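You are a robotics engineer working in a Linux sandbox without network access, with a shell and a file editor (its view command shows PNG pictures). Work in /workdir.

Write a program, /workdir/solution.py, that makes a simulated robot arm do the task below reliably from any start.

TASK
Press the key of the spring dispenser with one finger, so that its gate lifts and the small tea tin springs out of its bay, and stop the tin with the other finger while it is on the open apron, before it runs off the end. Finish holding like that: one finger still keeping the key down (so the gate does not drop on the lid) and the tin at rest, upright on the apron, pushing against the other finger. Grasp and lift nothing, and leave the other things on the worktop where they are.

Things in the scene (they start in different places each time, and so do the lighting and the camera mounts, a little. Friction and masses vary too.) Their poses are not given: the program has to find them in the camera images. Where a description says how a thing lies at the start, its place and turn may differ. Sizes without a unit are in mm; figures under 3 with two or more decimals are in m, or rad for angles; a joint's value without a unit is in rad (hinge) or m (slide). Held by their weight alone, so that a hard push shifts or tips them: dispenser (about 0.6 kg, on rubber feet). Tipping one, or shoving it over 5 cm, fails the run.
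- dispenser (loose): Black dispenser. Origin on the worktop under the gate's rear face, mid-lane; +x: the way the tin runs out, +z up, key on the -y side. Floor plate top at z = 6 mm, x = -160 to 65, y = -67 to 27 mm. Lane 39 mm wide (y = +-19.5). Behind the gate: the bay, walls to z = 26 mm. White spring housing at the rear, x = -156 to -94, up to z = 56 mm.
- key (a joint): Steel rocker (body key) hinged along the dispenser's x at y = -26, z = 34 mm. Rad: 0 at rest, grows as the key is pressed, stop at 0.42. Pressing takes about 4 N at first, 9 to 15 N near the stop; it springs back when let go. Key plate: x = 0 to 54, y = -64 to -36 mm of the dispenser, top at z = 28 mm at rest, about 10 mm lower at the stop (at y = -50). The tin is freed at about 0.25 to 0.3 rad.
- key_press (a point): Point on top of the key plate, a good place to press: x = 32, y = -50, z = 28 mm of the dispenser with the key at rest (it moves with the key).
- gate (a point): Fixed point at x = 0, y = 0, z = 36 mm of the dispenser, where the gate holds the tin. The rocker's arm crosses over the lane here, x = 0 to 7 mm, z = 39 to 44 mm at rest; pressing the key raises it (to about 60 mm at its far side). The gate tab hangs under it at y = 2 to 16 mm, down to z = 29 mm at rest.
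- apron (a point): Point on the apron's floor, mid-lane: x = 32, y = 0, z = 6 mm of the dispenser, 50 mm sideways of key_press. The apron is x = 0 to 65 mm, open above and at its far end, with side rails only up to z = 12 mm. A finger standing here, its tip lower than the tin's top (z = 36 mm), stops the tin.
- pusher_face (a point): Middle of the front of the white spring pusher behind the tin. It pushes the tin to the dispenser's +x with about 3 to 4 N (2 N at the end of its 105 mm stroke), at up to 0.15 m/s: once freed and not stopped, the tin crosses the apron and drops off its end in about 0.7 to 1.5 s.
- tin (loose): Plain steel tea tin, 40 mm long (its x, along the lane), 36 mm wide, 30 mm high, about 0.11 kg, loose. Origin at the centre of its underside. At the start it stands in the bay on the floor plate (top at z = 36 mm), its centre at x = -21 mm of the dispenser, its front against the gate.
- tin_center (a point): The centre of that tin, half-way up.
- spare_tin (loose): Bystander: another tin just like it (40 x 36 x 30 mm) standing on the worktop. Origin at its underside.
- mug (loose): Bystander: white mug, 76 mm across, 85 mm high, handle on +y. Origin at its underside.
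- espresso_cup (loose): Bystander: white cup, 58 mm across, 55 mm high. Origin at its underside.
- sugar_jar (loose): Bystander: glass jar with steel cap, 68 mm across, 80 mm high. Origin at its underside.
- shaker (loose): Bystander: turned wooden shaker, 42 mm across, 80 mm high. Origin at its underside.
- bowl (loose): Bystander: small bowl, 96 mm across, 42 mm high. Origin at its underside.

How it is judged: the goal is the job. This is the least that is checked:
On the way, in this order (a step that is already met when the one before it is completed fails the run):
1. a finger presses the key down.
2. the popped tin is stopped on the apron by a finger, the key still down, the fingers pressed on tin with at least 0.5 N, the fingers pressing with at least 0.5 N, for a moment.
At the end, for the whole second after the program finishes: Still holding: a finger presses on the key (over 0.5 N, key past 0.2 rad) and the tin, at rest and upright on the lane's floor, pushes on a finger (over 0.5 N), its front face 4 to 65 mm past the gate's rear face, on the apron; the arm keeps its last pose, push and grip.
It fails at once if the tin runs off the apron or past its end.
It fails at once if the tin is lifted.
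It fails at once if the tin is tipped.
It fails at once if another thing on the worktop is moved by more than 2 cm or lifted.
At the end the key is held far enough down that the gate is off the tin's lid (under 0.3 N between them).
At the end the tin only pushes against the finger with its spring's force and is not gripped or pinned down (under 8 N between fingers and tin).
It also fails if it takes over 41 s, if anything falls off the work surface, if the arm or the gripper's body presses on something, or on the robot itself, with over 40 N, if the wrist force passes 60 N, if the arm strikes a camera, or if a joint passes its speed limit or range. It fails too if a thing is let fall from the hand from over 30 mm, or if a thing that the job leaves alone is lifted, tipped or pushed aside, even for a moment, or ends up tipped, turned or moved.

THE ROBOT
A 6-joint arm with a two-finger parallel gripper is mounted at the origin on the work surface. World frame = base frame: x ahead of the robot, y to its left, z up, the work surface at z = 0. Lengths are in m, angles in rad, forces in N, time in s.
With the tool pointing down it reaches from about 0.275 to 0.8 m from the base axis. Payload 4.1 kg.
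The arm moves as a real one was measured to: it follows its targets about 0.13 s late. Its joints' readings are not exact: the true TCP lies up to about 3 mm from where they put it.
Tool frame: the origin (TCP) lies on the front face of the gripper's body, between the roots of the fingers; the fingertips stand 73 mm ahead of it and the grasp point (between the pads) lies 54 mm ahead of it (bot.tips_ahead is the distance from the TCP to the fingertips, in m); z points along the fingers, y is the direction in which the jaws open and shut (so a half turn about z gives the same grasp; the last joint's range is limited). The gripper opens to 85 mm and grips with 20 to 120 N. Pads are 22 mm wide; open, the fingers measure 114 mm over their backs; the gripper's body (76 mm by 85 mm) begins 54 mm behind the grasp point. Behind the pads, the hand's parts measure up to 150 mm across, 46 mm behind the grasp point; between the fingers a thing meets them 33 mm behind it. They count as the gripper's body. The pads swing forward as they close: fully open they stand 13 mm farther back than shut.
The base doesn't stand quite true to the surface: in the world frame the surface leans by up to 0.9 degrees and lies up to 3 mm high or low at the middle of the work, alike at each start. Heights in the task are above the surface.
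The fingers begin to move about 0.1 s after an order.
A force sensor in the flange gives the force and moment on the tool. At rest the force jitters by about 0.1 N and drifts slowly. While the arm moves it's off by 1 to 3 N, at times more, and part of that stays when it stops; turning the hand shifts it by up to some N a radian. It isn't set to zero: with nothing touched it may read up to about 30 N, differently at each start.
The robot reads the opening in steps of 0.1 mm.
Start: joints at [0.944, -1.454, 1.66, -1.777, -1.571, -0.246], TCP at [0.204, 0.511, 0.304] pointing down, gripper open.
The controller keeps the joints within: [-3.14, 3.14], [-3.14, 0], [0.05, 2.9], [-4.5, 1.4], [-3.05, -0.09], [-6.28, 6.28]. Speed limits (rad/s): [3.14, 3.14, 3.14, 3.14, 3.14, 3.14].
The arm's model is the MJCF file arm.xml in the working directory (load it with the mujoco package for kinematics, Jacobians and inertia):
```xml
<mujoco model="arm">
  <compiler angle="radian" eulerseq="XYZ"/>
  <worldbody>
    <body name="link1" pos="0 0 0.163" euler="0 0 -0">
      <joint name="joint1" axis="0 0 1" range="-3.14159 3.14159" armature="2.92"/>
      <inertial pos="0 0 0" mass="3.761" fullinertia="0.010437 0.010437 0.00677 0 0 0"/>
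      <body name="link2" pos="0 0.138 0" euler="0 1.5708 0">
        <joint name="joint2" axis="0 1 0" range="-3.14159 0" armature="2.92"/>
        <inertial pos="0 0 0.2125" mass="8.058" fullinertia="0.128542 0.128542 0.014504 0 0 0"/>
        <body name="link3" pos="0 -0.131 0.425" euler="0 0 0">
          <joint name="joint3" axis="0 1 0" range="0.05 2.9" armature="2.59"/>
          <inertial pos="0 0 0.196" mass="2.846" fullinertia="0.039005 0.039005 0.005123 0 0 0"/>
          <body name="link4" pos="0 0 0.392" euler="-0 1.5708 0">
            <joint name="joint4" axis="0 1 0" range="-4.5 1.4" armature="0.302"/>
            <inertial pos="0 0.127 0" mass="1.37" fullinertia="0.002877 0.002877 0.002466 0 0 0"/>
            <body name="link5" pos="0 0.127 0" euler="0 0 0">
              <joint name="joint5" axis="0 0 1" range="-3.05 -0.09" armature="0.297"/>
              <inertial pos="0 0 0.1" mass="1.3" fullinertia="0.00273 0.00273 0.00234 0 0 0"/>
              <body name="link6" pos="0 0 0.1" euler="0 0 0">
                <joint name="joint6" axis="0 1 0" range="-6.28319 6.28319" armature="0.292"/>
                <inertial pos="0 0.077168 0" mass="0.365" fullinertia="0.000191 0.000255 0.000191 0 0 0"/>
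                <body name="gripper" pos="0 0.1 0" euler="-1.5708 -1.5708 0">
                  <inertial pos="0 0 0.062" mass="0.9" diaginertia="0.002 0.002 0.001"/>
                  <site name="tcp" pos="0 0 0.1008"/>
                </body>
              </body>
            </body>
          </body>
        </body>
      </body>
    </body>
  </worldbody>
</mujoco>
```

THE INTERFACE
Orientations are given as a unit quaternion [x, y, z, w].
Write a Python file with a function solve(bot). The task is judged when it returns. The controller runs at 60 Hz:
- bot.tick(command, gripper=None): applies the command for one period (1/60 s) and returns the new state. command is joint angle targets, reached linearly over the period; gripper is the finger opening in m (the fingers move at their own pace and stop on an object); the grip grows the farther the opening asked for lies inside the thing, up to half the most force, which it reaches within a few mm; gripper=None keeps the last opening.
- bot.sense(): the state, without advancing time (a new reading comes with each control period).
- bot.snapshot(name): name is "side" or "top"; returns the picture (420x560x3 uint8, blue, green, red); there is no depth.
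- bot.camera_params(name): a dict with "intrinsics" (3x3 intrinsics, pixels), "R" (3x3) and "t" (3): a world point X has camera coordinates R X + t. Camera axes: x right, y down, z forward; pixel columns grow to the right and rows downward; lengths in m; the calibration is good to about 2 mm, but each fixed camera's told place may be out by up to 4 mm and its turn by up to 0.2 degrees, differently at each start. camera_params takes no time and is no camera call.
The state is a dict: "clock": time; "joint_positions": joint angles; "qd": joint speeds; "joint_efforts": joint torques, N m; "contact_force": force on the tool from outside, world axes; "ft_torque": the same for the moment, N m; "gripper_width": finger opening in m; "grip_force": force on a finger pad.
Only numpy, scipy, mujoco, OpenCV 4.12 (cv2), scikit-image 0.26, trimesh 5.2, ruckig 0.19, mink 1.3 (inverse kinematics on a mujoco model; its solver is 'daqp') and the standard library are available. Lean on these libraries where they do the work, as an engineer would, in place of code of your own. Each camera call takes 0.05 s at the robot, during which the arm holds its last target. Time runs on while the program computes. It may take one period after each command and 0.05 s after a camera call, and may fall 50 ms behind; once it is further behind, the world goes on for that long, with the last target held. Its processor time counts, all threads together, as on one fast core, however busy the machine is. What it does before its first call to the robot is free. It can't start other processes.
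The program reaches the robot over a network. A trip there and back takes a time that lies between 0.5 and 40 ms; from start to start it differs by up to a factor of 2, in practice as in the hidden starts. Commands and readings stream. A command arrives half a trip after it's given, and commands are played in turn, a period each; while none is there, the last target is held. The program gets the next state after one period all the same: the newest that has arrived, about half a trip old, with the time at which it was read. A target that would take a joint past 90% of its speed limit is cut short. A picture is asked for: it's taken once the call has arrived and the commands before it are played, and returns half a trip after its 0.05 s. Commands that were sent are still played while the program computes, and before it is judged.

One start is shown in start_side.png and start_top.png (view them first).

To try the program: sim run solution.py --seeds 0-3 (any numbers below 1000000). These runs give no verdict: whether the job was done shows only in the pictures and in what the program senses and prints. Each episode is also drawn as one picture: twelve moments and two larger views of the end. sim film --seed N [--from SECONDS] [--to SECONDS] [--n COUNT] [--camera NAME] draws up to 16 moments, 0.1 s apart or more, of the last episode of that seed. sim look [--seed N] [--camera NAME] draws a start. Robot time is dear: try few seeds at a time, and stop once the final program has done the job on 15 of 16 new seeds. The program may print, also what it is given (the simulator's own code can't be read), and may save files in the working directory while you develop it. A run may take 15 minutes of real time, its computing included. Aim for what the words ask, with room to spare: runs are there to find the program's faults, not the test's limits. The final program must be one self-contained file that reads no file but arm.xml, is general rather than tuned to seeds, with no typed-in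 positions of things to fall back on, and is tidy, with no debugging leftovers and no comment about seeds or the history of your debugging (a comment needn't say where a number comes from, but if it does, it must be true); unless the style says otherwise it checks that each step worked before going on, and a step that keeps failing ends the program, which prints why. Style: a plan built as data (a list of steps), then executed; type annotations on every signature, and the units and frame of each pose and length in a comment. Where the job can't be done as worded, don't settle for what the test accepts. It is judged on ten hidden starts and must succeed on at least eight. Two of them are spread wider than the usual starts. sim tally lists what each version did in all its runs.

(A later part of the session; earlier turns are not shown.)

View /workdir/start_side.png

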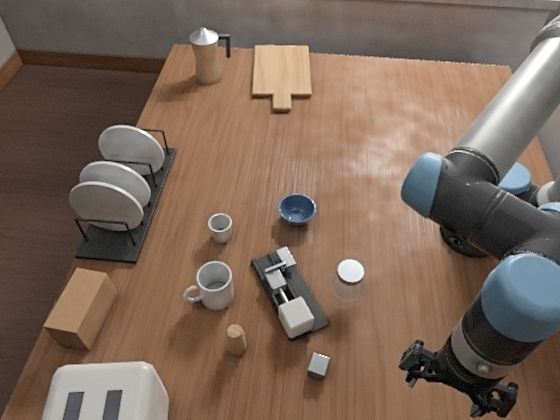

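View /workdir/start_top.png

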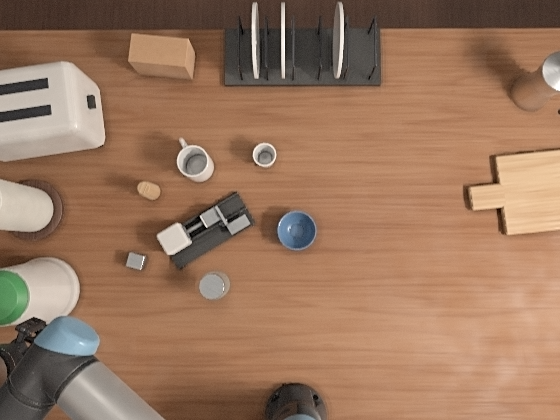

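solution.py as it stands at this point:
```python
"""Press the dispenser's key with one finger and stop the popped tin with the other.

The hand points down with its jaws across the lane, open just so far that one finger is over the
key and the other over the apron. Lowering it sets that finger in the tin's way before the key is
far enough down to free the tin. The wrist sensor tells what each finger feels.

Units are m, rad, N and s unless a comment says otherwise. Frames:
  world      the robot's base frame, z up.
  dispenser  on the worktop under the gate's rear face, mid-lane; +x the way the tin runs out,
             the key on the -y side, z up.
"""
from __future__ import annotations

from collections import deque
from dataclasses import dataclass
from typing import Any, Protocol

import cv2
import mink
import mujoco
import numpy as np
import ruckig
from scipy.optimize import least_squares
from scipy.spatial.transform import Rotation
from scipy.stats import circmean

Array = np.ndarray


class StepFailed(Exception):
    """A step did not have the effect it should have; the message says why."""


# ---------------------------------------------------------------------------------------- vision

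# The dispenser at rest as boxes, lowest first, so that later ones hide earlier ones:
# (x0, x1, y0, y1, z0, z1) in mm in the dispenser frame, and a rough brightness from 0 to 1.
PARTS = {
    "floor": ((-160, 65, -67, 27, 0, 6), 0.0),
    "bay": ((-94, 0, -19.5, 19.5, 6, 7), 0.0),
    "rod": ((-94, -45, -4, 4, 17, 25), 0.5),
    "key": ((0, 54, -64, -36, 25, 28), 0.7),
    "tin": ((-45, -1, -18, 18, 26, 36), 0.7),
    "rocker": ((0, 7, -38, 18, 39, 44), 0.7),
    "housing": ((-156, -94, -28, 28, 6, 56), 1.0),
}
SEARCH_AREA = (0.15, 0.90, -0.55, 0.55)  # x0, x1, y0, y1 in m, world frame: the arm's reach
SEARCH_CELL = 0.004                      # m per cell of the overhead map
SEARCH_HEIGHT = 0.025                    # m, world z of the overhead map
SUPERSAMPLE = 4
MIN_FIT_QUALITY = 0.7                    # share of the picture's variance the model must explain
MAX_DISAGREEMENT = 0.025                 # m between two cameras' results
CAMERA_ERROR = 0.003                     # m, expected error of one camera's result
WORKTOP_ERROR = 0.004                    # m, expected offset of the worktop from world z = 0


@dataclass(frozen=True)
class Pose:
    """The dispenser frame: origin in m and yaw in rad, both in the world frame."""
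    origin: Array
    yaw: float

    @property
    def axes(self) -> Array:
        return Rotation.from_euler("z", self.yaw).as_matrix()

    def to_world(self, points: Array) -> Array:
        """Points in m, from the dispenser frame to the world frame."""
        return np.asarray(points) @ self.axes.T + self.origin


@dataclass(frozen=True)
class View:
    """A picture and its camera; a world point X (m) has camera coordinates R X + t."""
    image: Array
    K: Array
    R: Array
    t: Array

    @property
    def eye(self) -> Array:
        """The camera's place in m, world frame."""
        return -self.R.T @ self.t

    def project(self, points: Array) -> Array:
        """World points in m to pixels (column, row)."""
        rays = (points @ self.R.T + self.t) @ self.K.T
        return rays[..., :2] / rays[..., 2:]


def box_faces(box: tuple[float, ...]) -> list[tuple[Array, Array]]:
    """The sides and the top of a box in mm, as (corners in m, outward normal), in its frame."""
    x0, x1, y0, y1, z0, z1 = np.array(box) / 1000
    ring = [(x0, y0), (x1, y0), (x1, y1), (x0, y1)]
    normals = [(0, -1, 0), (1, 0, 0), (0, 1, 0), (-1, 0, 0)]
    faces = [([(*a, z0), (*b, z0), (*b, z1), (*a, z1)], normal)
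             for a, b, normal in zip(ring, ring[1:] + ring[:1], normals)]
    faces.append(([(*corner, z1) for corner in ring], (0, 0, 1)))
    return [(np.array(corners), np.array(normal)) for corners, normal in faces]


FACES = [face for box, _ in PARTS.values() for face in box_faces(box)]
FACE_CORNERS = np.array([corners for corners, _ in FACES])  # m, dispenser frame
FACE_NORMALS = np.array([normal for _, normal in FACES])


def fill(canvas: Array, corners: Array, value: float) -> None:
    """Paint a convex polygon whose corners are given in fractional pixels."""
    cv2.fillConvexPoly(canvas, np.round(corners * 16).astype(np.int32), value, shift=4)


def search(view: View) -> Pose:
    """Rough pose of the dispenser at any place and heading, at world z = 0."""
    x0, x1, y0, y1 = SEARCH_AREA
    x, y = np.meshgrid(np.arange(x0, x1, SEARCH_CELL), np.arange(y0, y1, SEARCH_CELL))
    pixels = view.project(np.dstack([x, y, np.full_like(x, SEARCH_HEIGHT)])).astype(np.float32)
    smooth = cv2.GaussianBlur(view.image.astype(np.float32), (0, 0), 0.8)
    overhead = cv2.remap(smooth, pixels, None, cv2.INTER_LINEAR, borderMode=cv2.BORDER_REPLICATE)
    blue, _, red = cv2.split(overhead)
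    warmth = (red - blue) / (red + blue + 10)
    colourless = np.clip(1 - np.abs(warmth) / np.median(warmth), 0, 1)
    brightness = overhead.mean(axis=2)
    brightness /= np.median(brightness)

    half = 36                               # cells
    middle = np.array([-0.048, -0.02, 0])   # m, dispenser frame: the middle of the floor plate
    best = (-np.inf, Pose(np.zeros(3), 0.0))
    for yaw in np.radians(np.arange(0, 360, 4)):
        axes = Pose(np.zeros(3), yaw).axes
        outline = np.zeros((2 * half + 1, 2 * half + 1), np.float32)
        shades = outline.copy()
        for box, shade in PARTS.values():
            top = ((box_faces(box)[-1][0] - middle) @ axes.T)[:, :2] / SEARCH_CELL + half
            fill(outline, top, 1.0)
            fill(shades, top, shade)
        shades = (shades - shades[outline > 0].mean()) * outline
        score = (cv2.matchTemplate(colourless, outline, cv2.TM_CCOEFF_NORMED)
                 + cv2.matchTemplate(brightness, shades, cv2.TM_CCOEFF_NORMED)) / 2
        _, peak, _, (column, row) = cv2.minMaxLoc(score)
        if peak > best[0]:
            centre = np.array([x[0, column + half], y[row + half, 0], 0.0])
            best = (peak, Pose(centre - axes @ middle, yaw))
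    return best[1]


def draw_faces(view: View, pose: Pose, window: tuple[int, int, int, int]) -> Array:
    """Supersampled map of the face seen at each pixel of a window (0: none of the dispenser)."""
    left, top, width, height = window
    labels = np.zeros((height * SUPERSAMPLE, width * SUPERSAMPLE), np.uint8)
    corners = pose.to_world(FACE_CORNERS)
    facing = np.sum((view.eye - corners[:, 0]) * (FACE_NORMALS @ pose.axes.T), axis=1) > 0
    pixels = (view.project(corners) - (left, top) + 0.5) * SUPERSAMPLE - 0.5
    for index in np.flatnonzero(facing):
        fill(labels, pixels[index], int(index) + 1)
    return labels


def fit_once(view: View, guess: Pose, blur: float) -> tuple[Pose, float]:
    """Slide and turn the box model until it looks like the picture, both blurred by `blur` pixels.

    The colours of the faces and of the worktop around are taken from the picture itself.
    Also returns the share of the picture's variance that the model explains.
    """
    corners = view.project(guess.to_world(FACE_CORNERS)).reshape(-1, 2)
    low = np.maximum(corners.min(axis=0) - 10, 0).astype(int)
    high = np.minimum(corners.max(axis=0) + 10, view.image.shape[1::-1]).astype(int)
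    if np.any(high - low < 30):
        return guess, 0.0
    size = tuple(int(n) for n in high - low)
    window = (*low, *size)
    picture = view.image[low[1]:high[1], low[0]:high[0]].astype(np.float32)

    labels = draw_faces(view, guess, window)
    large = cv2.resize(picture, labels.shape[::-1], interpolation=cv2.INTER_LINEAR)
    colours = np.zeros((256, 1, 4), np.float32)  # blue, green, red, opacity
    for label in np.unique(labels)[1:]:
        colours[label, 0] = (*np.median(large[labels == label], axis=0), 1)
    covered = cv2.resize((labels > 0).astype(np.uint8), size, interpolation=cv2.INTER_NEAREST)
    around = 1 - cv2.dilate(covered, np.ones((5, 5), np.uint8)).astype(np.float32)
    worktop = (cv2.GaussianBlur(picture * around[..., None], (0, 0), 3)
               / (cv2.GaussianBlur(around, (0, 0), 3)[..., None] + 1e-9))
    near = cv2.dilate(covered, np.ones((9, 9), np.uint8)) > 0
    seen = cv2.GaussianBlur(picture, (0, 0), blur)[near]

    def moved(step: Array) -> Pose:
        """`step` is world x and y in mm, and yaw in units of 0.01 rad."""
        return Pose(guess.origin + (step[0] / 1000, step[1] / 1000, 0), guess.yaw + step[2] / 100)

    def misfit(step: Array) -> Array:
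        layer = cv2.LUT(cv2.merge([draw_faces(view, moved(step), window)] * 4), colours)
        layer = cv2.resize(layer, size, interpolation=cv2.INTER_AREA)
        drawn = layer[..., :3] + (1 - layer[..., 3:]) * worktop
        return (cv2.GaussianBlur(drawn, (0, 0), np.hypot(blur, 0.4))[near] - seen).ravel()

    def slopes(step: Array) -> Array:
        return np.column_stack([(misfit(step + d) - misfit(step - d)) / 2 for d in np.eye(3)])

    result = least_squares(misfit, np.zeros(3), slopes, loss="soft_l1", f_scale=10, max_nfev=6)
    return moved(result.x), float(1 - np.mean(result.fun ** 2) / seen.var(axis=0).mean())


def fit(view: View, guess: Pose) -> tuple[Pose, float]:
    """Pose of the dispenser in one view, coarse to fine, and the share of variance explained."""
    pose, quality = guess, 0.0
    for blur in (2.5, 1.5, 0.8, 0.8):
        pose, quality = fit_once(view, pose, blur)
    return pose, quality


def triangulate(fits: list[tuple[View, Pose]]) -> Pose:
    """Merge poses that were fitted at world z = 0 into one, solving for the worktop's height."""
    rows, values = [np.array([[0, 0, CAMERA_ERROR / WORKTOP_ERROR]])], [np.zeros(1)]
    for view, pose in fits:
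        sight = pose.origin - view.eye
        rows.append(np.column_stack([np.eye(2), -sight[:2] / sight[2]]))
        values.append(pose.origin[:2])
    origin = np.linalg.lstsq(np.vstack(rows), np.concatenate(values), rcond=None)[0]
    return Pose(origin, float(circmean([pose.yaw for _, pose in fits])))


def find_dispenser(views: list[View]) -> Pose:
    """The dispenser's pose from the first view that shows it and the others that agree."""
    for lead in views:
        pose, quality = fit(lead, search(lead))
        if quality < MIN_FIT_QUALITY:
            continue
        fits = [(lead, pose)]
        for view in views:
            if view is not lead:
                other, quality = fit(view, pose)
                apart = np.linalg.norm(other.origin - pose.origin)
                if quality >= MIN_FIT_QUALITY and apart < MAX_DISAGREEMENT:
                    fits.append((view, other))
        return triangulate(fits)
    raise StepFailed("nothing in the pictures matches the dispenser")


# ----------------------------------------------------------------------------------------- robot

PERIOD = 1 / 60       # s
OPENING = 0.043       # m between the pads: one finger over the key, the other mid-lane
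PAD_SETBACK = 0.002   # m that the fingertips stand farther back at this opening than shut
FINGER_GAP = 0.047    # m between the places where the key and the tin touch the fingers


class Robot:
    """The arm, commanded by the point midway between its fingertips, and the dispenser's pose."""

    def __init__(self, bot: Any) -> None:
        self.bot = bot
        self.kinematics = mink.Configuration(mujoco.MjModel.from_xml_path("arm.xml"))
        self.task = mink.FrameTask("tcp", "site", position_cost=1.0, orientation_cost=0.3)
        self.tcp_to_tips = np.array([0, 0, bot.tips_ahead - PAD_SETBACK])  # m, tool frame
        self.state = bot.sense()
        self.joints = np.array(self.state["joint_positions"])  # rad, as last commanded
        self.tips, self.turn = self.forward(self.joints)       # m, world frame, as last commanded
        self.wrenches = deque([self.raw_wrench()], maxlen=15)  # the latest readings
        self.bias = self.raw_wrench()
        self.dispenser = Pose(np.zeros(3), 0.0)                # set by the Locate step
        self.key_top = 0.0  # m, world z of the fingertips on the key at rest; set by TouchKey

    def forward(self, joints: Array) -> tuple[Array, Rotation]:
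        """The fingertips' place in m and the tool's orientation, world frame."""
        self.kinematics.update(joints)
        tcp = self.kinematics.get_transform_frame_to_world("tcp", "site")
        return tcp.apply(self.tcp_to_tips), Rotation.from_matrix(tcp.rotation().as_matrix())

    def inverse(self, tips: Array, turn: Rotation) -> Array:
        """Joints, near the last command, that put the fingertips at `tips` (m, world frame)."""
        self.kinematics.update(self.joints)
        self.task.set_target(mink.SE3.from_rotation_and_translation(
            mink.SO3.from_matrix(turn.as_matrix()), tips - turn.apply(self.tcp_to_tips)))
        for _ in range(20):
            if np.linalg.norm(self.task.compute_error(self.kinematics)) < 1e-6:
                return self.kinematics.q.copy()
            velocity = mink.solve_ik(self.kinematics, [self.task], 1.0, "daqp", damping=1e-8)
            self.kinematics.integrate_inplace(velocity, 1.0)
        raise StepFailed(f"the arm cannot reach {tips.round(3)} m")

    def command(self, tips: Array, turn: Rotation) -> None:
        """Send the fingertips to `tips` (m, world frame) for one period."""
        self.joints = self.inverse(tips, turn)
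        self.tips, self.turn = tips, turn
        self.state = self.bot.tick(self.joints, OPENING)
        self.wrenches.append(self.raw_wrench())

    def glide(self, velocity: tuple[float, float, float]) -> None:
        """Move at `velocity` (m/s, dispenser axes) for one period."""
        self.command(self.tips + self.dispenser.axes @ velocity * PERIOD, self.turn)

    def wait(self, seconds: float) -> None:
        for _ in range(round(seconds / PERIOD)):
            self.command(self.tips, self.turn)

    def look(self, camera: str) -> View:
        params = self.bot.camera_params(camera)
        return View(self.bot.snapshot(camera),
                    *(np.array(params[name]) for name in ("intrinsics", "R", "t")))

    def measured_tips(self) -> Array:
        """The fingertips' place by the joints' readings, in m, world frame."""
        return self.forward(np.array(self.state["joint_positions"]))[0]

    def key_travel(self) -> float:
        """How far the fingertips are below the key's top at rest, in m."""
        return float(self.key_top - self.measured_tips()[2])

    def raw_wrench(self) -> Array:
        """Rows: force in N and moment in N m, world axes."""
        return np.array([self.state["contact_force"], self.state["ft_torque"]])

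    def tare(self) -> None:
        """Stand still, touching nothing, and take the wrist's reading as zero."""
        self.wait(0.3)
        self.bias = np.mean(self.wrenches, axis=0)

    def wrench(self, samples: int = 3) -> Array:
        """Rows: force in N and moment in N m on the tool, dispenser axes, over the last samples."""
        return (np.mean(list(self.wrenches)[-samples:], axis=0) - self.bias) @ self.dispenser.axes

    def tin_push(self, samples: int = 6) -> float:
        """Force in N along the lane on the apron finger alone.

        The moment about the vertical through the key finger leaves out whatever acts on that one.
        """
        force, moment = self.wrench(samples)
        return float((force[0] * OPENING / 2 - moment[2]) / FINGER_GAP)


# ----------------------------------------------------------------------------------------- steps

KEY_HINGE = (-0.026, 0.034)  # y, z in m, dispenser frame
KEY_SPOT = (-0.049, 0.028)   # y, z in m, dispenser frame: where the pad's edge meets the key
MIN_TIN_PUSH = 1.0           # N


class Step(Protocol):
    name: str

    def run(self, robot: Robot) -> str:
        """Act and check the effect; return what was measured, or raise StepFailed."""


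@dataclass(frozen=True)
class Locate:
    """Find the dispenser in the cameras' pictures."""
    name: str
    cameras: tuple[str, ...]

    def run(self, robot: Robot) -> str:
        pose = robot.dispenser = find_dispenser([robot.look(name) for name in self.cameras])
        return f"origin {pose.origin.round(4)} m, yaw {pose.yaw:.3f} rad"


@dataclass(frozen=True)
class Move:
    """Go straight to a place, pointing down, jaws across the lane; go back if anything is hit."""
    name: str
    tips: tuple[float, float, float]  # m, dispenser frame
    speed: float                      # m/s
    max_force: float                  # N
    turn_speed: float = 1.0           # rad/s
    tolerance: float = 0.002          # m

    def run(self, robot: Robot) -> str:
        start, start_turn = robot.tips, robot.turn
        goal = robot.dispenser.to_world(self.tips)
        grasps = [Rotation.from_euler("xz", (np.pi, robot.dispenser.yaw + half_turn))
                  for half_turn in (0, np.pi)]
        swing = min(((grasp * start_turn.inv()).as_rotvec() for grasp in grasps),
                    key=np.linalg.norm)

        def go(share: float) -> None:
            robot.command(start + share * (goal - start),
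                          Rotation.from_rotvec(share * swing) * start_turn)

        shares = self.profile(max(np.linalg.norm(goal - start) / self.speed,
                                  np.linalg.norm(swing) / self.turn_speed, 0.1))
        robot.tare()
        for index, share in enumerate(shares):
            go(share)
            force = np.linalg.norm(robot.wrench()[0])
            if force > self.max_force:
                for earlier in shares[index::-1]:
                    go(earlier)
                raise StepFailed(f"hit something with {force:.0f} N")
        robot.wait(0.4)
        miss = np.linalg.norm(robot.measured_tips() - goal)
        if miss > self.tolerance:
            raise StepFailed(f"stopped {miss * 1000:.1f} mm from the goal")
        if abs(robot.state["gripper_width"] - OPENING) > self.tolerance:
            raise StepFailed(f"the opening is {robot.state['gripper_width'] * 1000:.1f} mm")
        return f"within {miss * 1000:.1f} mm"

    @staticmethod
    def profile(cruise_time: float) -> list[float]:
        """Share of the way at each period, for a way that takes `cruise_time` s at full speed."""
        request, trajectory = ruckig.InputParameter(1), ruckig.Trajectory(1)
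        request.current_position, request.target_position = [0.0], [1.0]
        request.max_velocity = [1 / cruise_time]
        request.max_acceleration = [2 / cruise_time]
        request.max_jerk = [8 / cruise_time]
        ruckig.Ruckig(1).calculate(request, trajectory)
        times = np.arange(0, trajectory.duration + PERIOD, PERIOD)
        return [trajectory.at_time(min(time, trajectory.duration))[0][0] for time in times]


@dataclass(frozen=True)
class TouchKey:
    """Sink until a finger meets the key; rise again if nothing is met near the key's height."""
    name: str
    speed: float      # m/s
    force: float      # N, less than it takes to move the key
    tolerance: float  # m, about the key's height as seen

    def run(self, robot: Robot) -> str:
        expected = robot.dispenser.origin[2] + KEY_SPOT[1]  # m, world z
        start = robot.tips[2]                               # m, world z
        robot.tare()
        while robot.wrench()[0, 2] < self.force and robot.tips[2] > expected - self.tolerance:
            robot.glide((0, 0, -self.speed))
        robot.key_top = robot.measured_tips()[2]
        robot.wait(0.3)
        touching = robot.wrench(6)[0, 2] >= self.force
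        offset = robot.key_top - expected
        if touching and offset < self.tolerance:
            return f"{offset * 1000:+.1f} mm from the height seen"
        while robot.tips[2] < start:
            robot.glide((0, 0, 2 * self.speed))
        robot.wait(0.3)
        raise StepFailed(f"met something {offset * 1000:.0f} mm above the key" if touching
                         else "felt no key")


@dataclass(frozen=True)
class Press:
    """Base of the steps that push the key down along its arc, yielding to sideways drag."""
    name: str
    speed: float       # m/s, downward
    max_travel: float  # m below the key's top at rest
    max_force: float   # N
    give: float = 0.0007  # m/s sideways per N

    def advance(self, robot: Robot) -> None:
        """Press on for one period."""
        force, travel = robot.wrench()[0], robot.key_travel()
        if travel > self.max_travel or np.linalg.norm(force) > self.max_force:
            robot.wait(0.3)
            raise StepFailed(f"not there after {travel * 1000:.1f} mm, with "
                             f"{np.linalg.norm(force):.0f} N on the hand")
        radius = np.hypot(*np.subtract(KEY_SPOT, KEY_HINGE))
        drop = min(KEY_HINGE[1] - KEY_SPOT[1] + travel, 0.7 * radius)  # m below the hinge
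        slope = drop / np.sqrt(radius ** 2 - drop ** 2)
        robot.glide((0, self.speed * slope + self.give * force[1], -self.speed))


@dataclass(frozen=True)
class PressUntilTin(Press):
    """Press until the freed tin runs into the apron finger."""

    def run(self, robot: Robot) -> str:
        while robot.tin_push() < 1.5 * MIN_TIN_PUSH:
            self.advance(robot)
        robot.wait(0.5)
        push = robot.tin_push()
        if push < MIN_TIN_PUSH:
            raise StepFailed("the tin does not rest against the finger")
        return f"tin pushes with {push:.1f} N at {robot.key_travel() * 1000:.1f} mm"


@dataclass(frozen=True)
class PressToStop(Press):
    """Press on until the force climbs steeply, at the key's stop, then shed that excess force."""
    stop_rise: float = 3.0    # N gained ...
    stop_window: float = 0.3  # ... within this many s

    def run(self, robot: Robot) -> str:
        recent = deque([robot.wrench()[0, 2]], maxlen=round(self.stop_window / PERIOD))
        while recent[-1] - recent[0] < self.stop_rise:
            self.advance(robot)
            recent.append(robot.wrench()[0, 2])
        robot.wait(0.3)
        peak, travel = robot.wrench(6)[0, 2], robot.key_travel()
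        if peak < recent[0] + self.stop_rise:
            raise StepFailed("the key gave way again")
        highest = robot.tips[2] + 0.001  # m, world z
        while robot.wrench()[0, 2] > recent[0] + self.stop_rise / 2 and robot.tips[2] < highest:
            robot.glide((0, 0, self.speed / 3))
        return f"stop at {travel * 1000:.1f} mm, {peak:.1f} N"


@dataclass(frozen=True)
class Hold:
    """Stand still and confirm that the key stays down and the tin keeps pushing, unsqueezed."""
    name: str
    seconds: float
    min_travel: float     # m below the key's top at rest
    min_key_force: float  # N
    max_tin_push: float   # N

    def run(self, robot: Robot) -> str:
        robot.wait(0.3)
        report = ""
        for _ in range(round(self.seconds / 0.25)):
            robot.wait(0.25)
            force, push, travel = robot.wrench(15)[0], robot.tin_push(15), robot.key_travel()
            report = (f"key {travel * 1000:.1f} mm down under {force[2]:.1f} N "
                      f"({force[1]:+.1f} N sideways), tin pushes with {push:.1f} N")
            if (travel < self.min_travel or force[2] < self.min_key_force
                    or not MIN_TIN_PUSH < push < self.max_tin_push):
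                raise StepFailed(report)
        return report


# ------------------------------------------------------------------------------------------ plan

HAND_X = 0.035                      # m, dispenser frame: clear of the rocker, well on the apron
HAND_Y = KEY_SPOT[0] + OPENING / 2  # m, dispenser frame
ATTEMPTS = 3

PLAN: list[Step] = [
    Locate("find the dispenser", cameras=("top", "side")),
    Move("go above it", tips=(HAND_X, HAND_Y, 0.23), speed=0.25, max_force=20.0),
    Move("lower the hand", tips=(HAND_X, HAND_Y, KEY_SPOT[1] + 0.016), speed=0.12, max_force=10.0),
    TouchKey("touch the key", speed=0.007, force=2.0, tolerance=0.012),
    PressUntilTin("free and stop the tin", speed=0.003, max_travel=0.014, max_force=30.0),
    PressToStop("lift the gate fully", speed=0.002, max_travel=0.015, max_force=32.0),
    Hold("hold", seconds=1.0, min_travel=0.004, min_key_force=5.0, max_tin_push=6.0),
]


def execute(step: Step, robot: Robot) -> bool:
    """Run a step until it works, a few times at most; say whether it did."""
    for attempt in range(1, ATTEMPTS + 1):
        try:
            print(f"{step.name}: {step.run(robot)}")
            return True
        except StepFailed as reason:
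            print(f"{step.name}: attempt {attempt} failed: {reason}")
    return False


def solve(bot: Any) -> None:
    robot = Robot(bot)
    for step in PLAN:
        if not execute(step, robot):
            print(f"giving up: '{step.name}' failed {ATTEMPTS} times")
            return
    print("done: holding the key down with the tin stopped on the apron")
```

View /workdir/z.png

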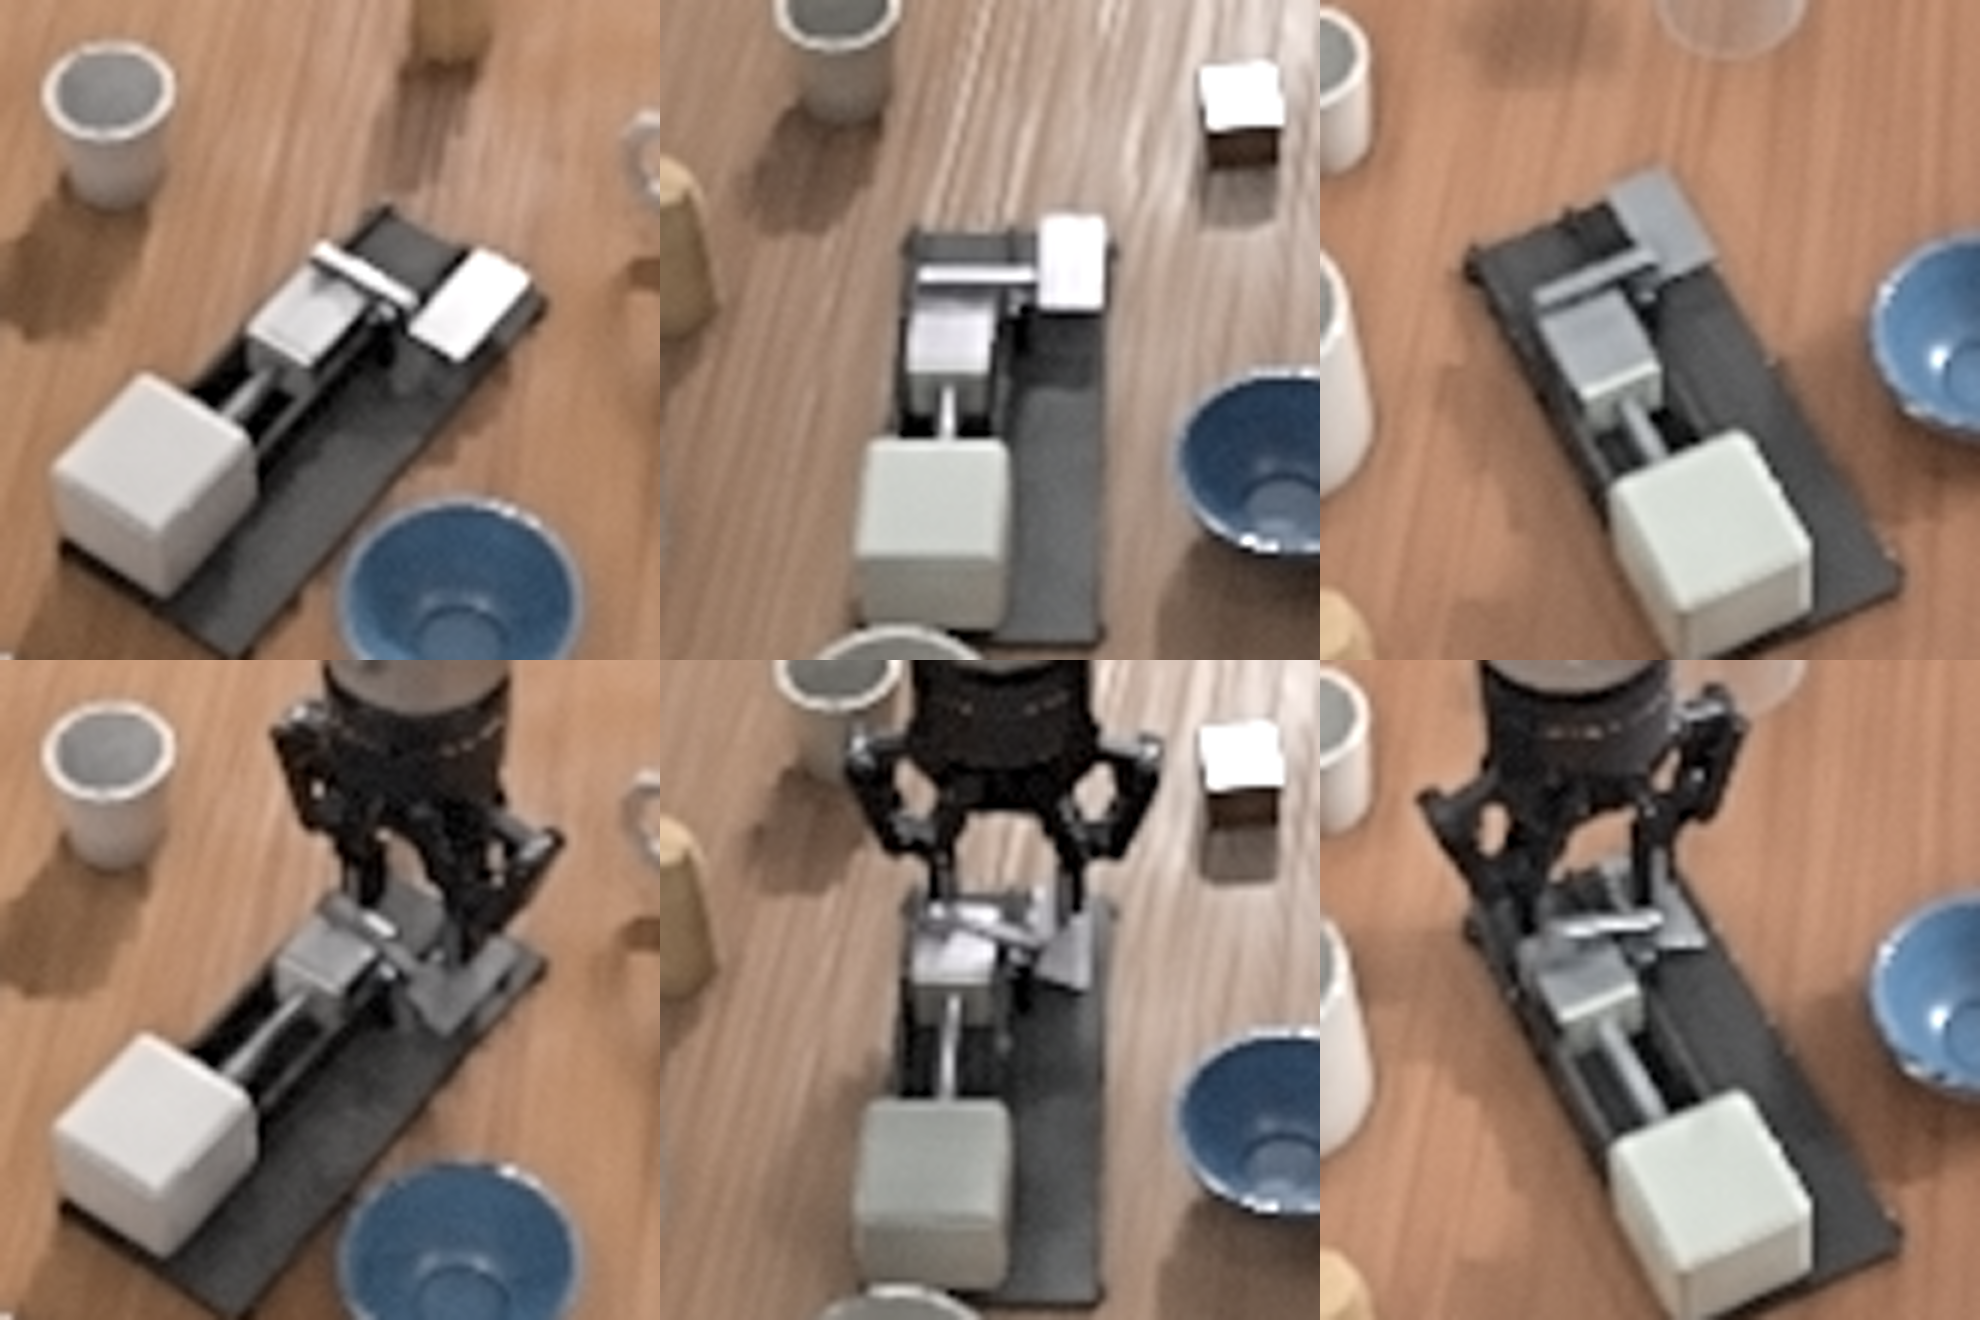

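```bash
cd /workdir; sed -i 's/KEY_SPOT = (-0.049, 0.028)/KEY_SPOT = (-0.050, 0.028)/; s/^OPENING = 0.043/OPENING = 0.044/; s/^FINGER_GAP = 0.047/FINGER_GAP = 0.048/; s/max_force=32.0/max_force=35.0/' solution.py
mkdir -p looks; for s in $(seq 100 159); do f=$(sim look --seed $s --camera top | sed 's/picture: //'); mv $f looks/top_$s.png; done
cat > tv2.py <<'E'
from solution import *
import glob,pickle
np.set_printoptions(precision=1,suppress=True)
mk=lambda im,c:View(im,*[np.array(c[k]) for k in('intrinsics','R','t')])
for f in sorted(glob.glob('data/c_*')):
    d=pickle.load(open(f,'rb'));T,S=mk(*d['top']),mk(*d['side'])
    a=find_dispenser([T,S]);b,q=fit(S,search(S));print('side lead',(b.origin-a.origin)*1e3,round(np.degrees(b.yaw-a.yaw),1),round(q,2), 'z',round(a.origin[2]*1e3,1))
tiles=[];Q=[]
for f in sorted(glob.glob('looks/top_*')):
    V=mk(cv2.imread(f),d['top'][1]);p,q=fit(V,search(V));Q.append([q*100,*p.origin[:2]*1e3,np.degrees(p.yaw)])
    im=cv2.resize(V.image,None,fx=1.5,fy=1.5)
    for k in('key','floor'):cv2.polylines(im,[(V.project(p.to_world(box_faces(PARTS[k][0])[-1][0]))*1.5).astype(np.int32)],True,(0,255,0))
    c=V.project(p.to_world([-.01,-.02,0]))*1.5;t=cv2.getRectSubPix(im,(220,220),tuple(c));cv2.putText(t,f"{f[10:13]} {q:.2f}",(3,14),0,.5,(255,255,0));tiles.append(t)
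Q=np.array(Q);print(Q.min(0),Q.max(0))
cv2.imwrite('z.png',np.vstack([np.hstack(tiles[i*10:i*10+10]) for i in range(6)]))
E
python tv2.py
```

View /workdir/z.png

```text
side lead [-3.1  1.8  1.2] 0.5 0.84 z -1.2
side lead [0.4 4.8 3.4] 0.6 0.88 z -3.4
side lead [ 1.4 -1.1 -0.7] 0.3 0.9 z 0.7
side lead [-0.8  2.5  1.6] 0.1 0.81 z -1.6
side lead [0.3 2.2 1.6] 0.2 0.84 z -1.6
side lead [1.3 4.5 2.9] 0.7 0.89 z -2.9
side lead [1.4 3.3 2.2] 0.2 0.89 z -2.2
side lead [1.4 3.1 2.3] 0.1 0.89 z -2.3
side lead [-176.4  554.3    3.3] -167.9 0.6 z -3.3
side lead [-3.   6.8  4.3] 0.2 0.86 z -4.3
side lead [-1.7  0.5  0.2] 0.1 0.91 z -0.2
side lead [4.  0.8 0.5] 0.4 0.9 z -0.5
[  88.1  440.9 -194.6  236.7] [ 95.1 638.6 221.1 304.9]
```

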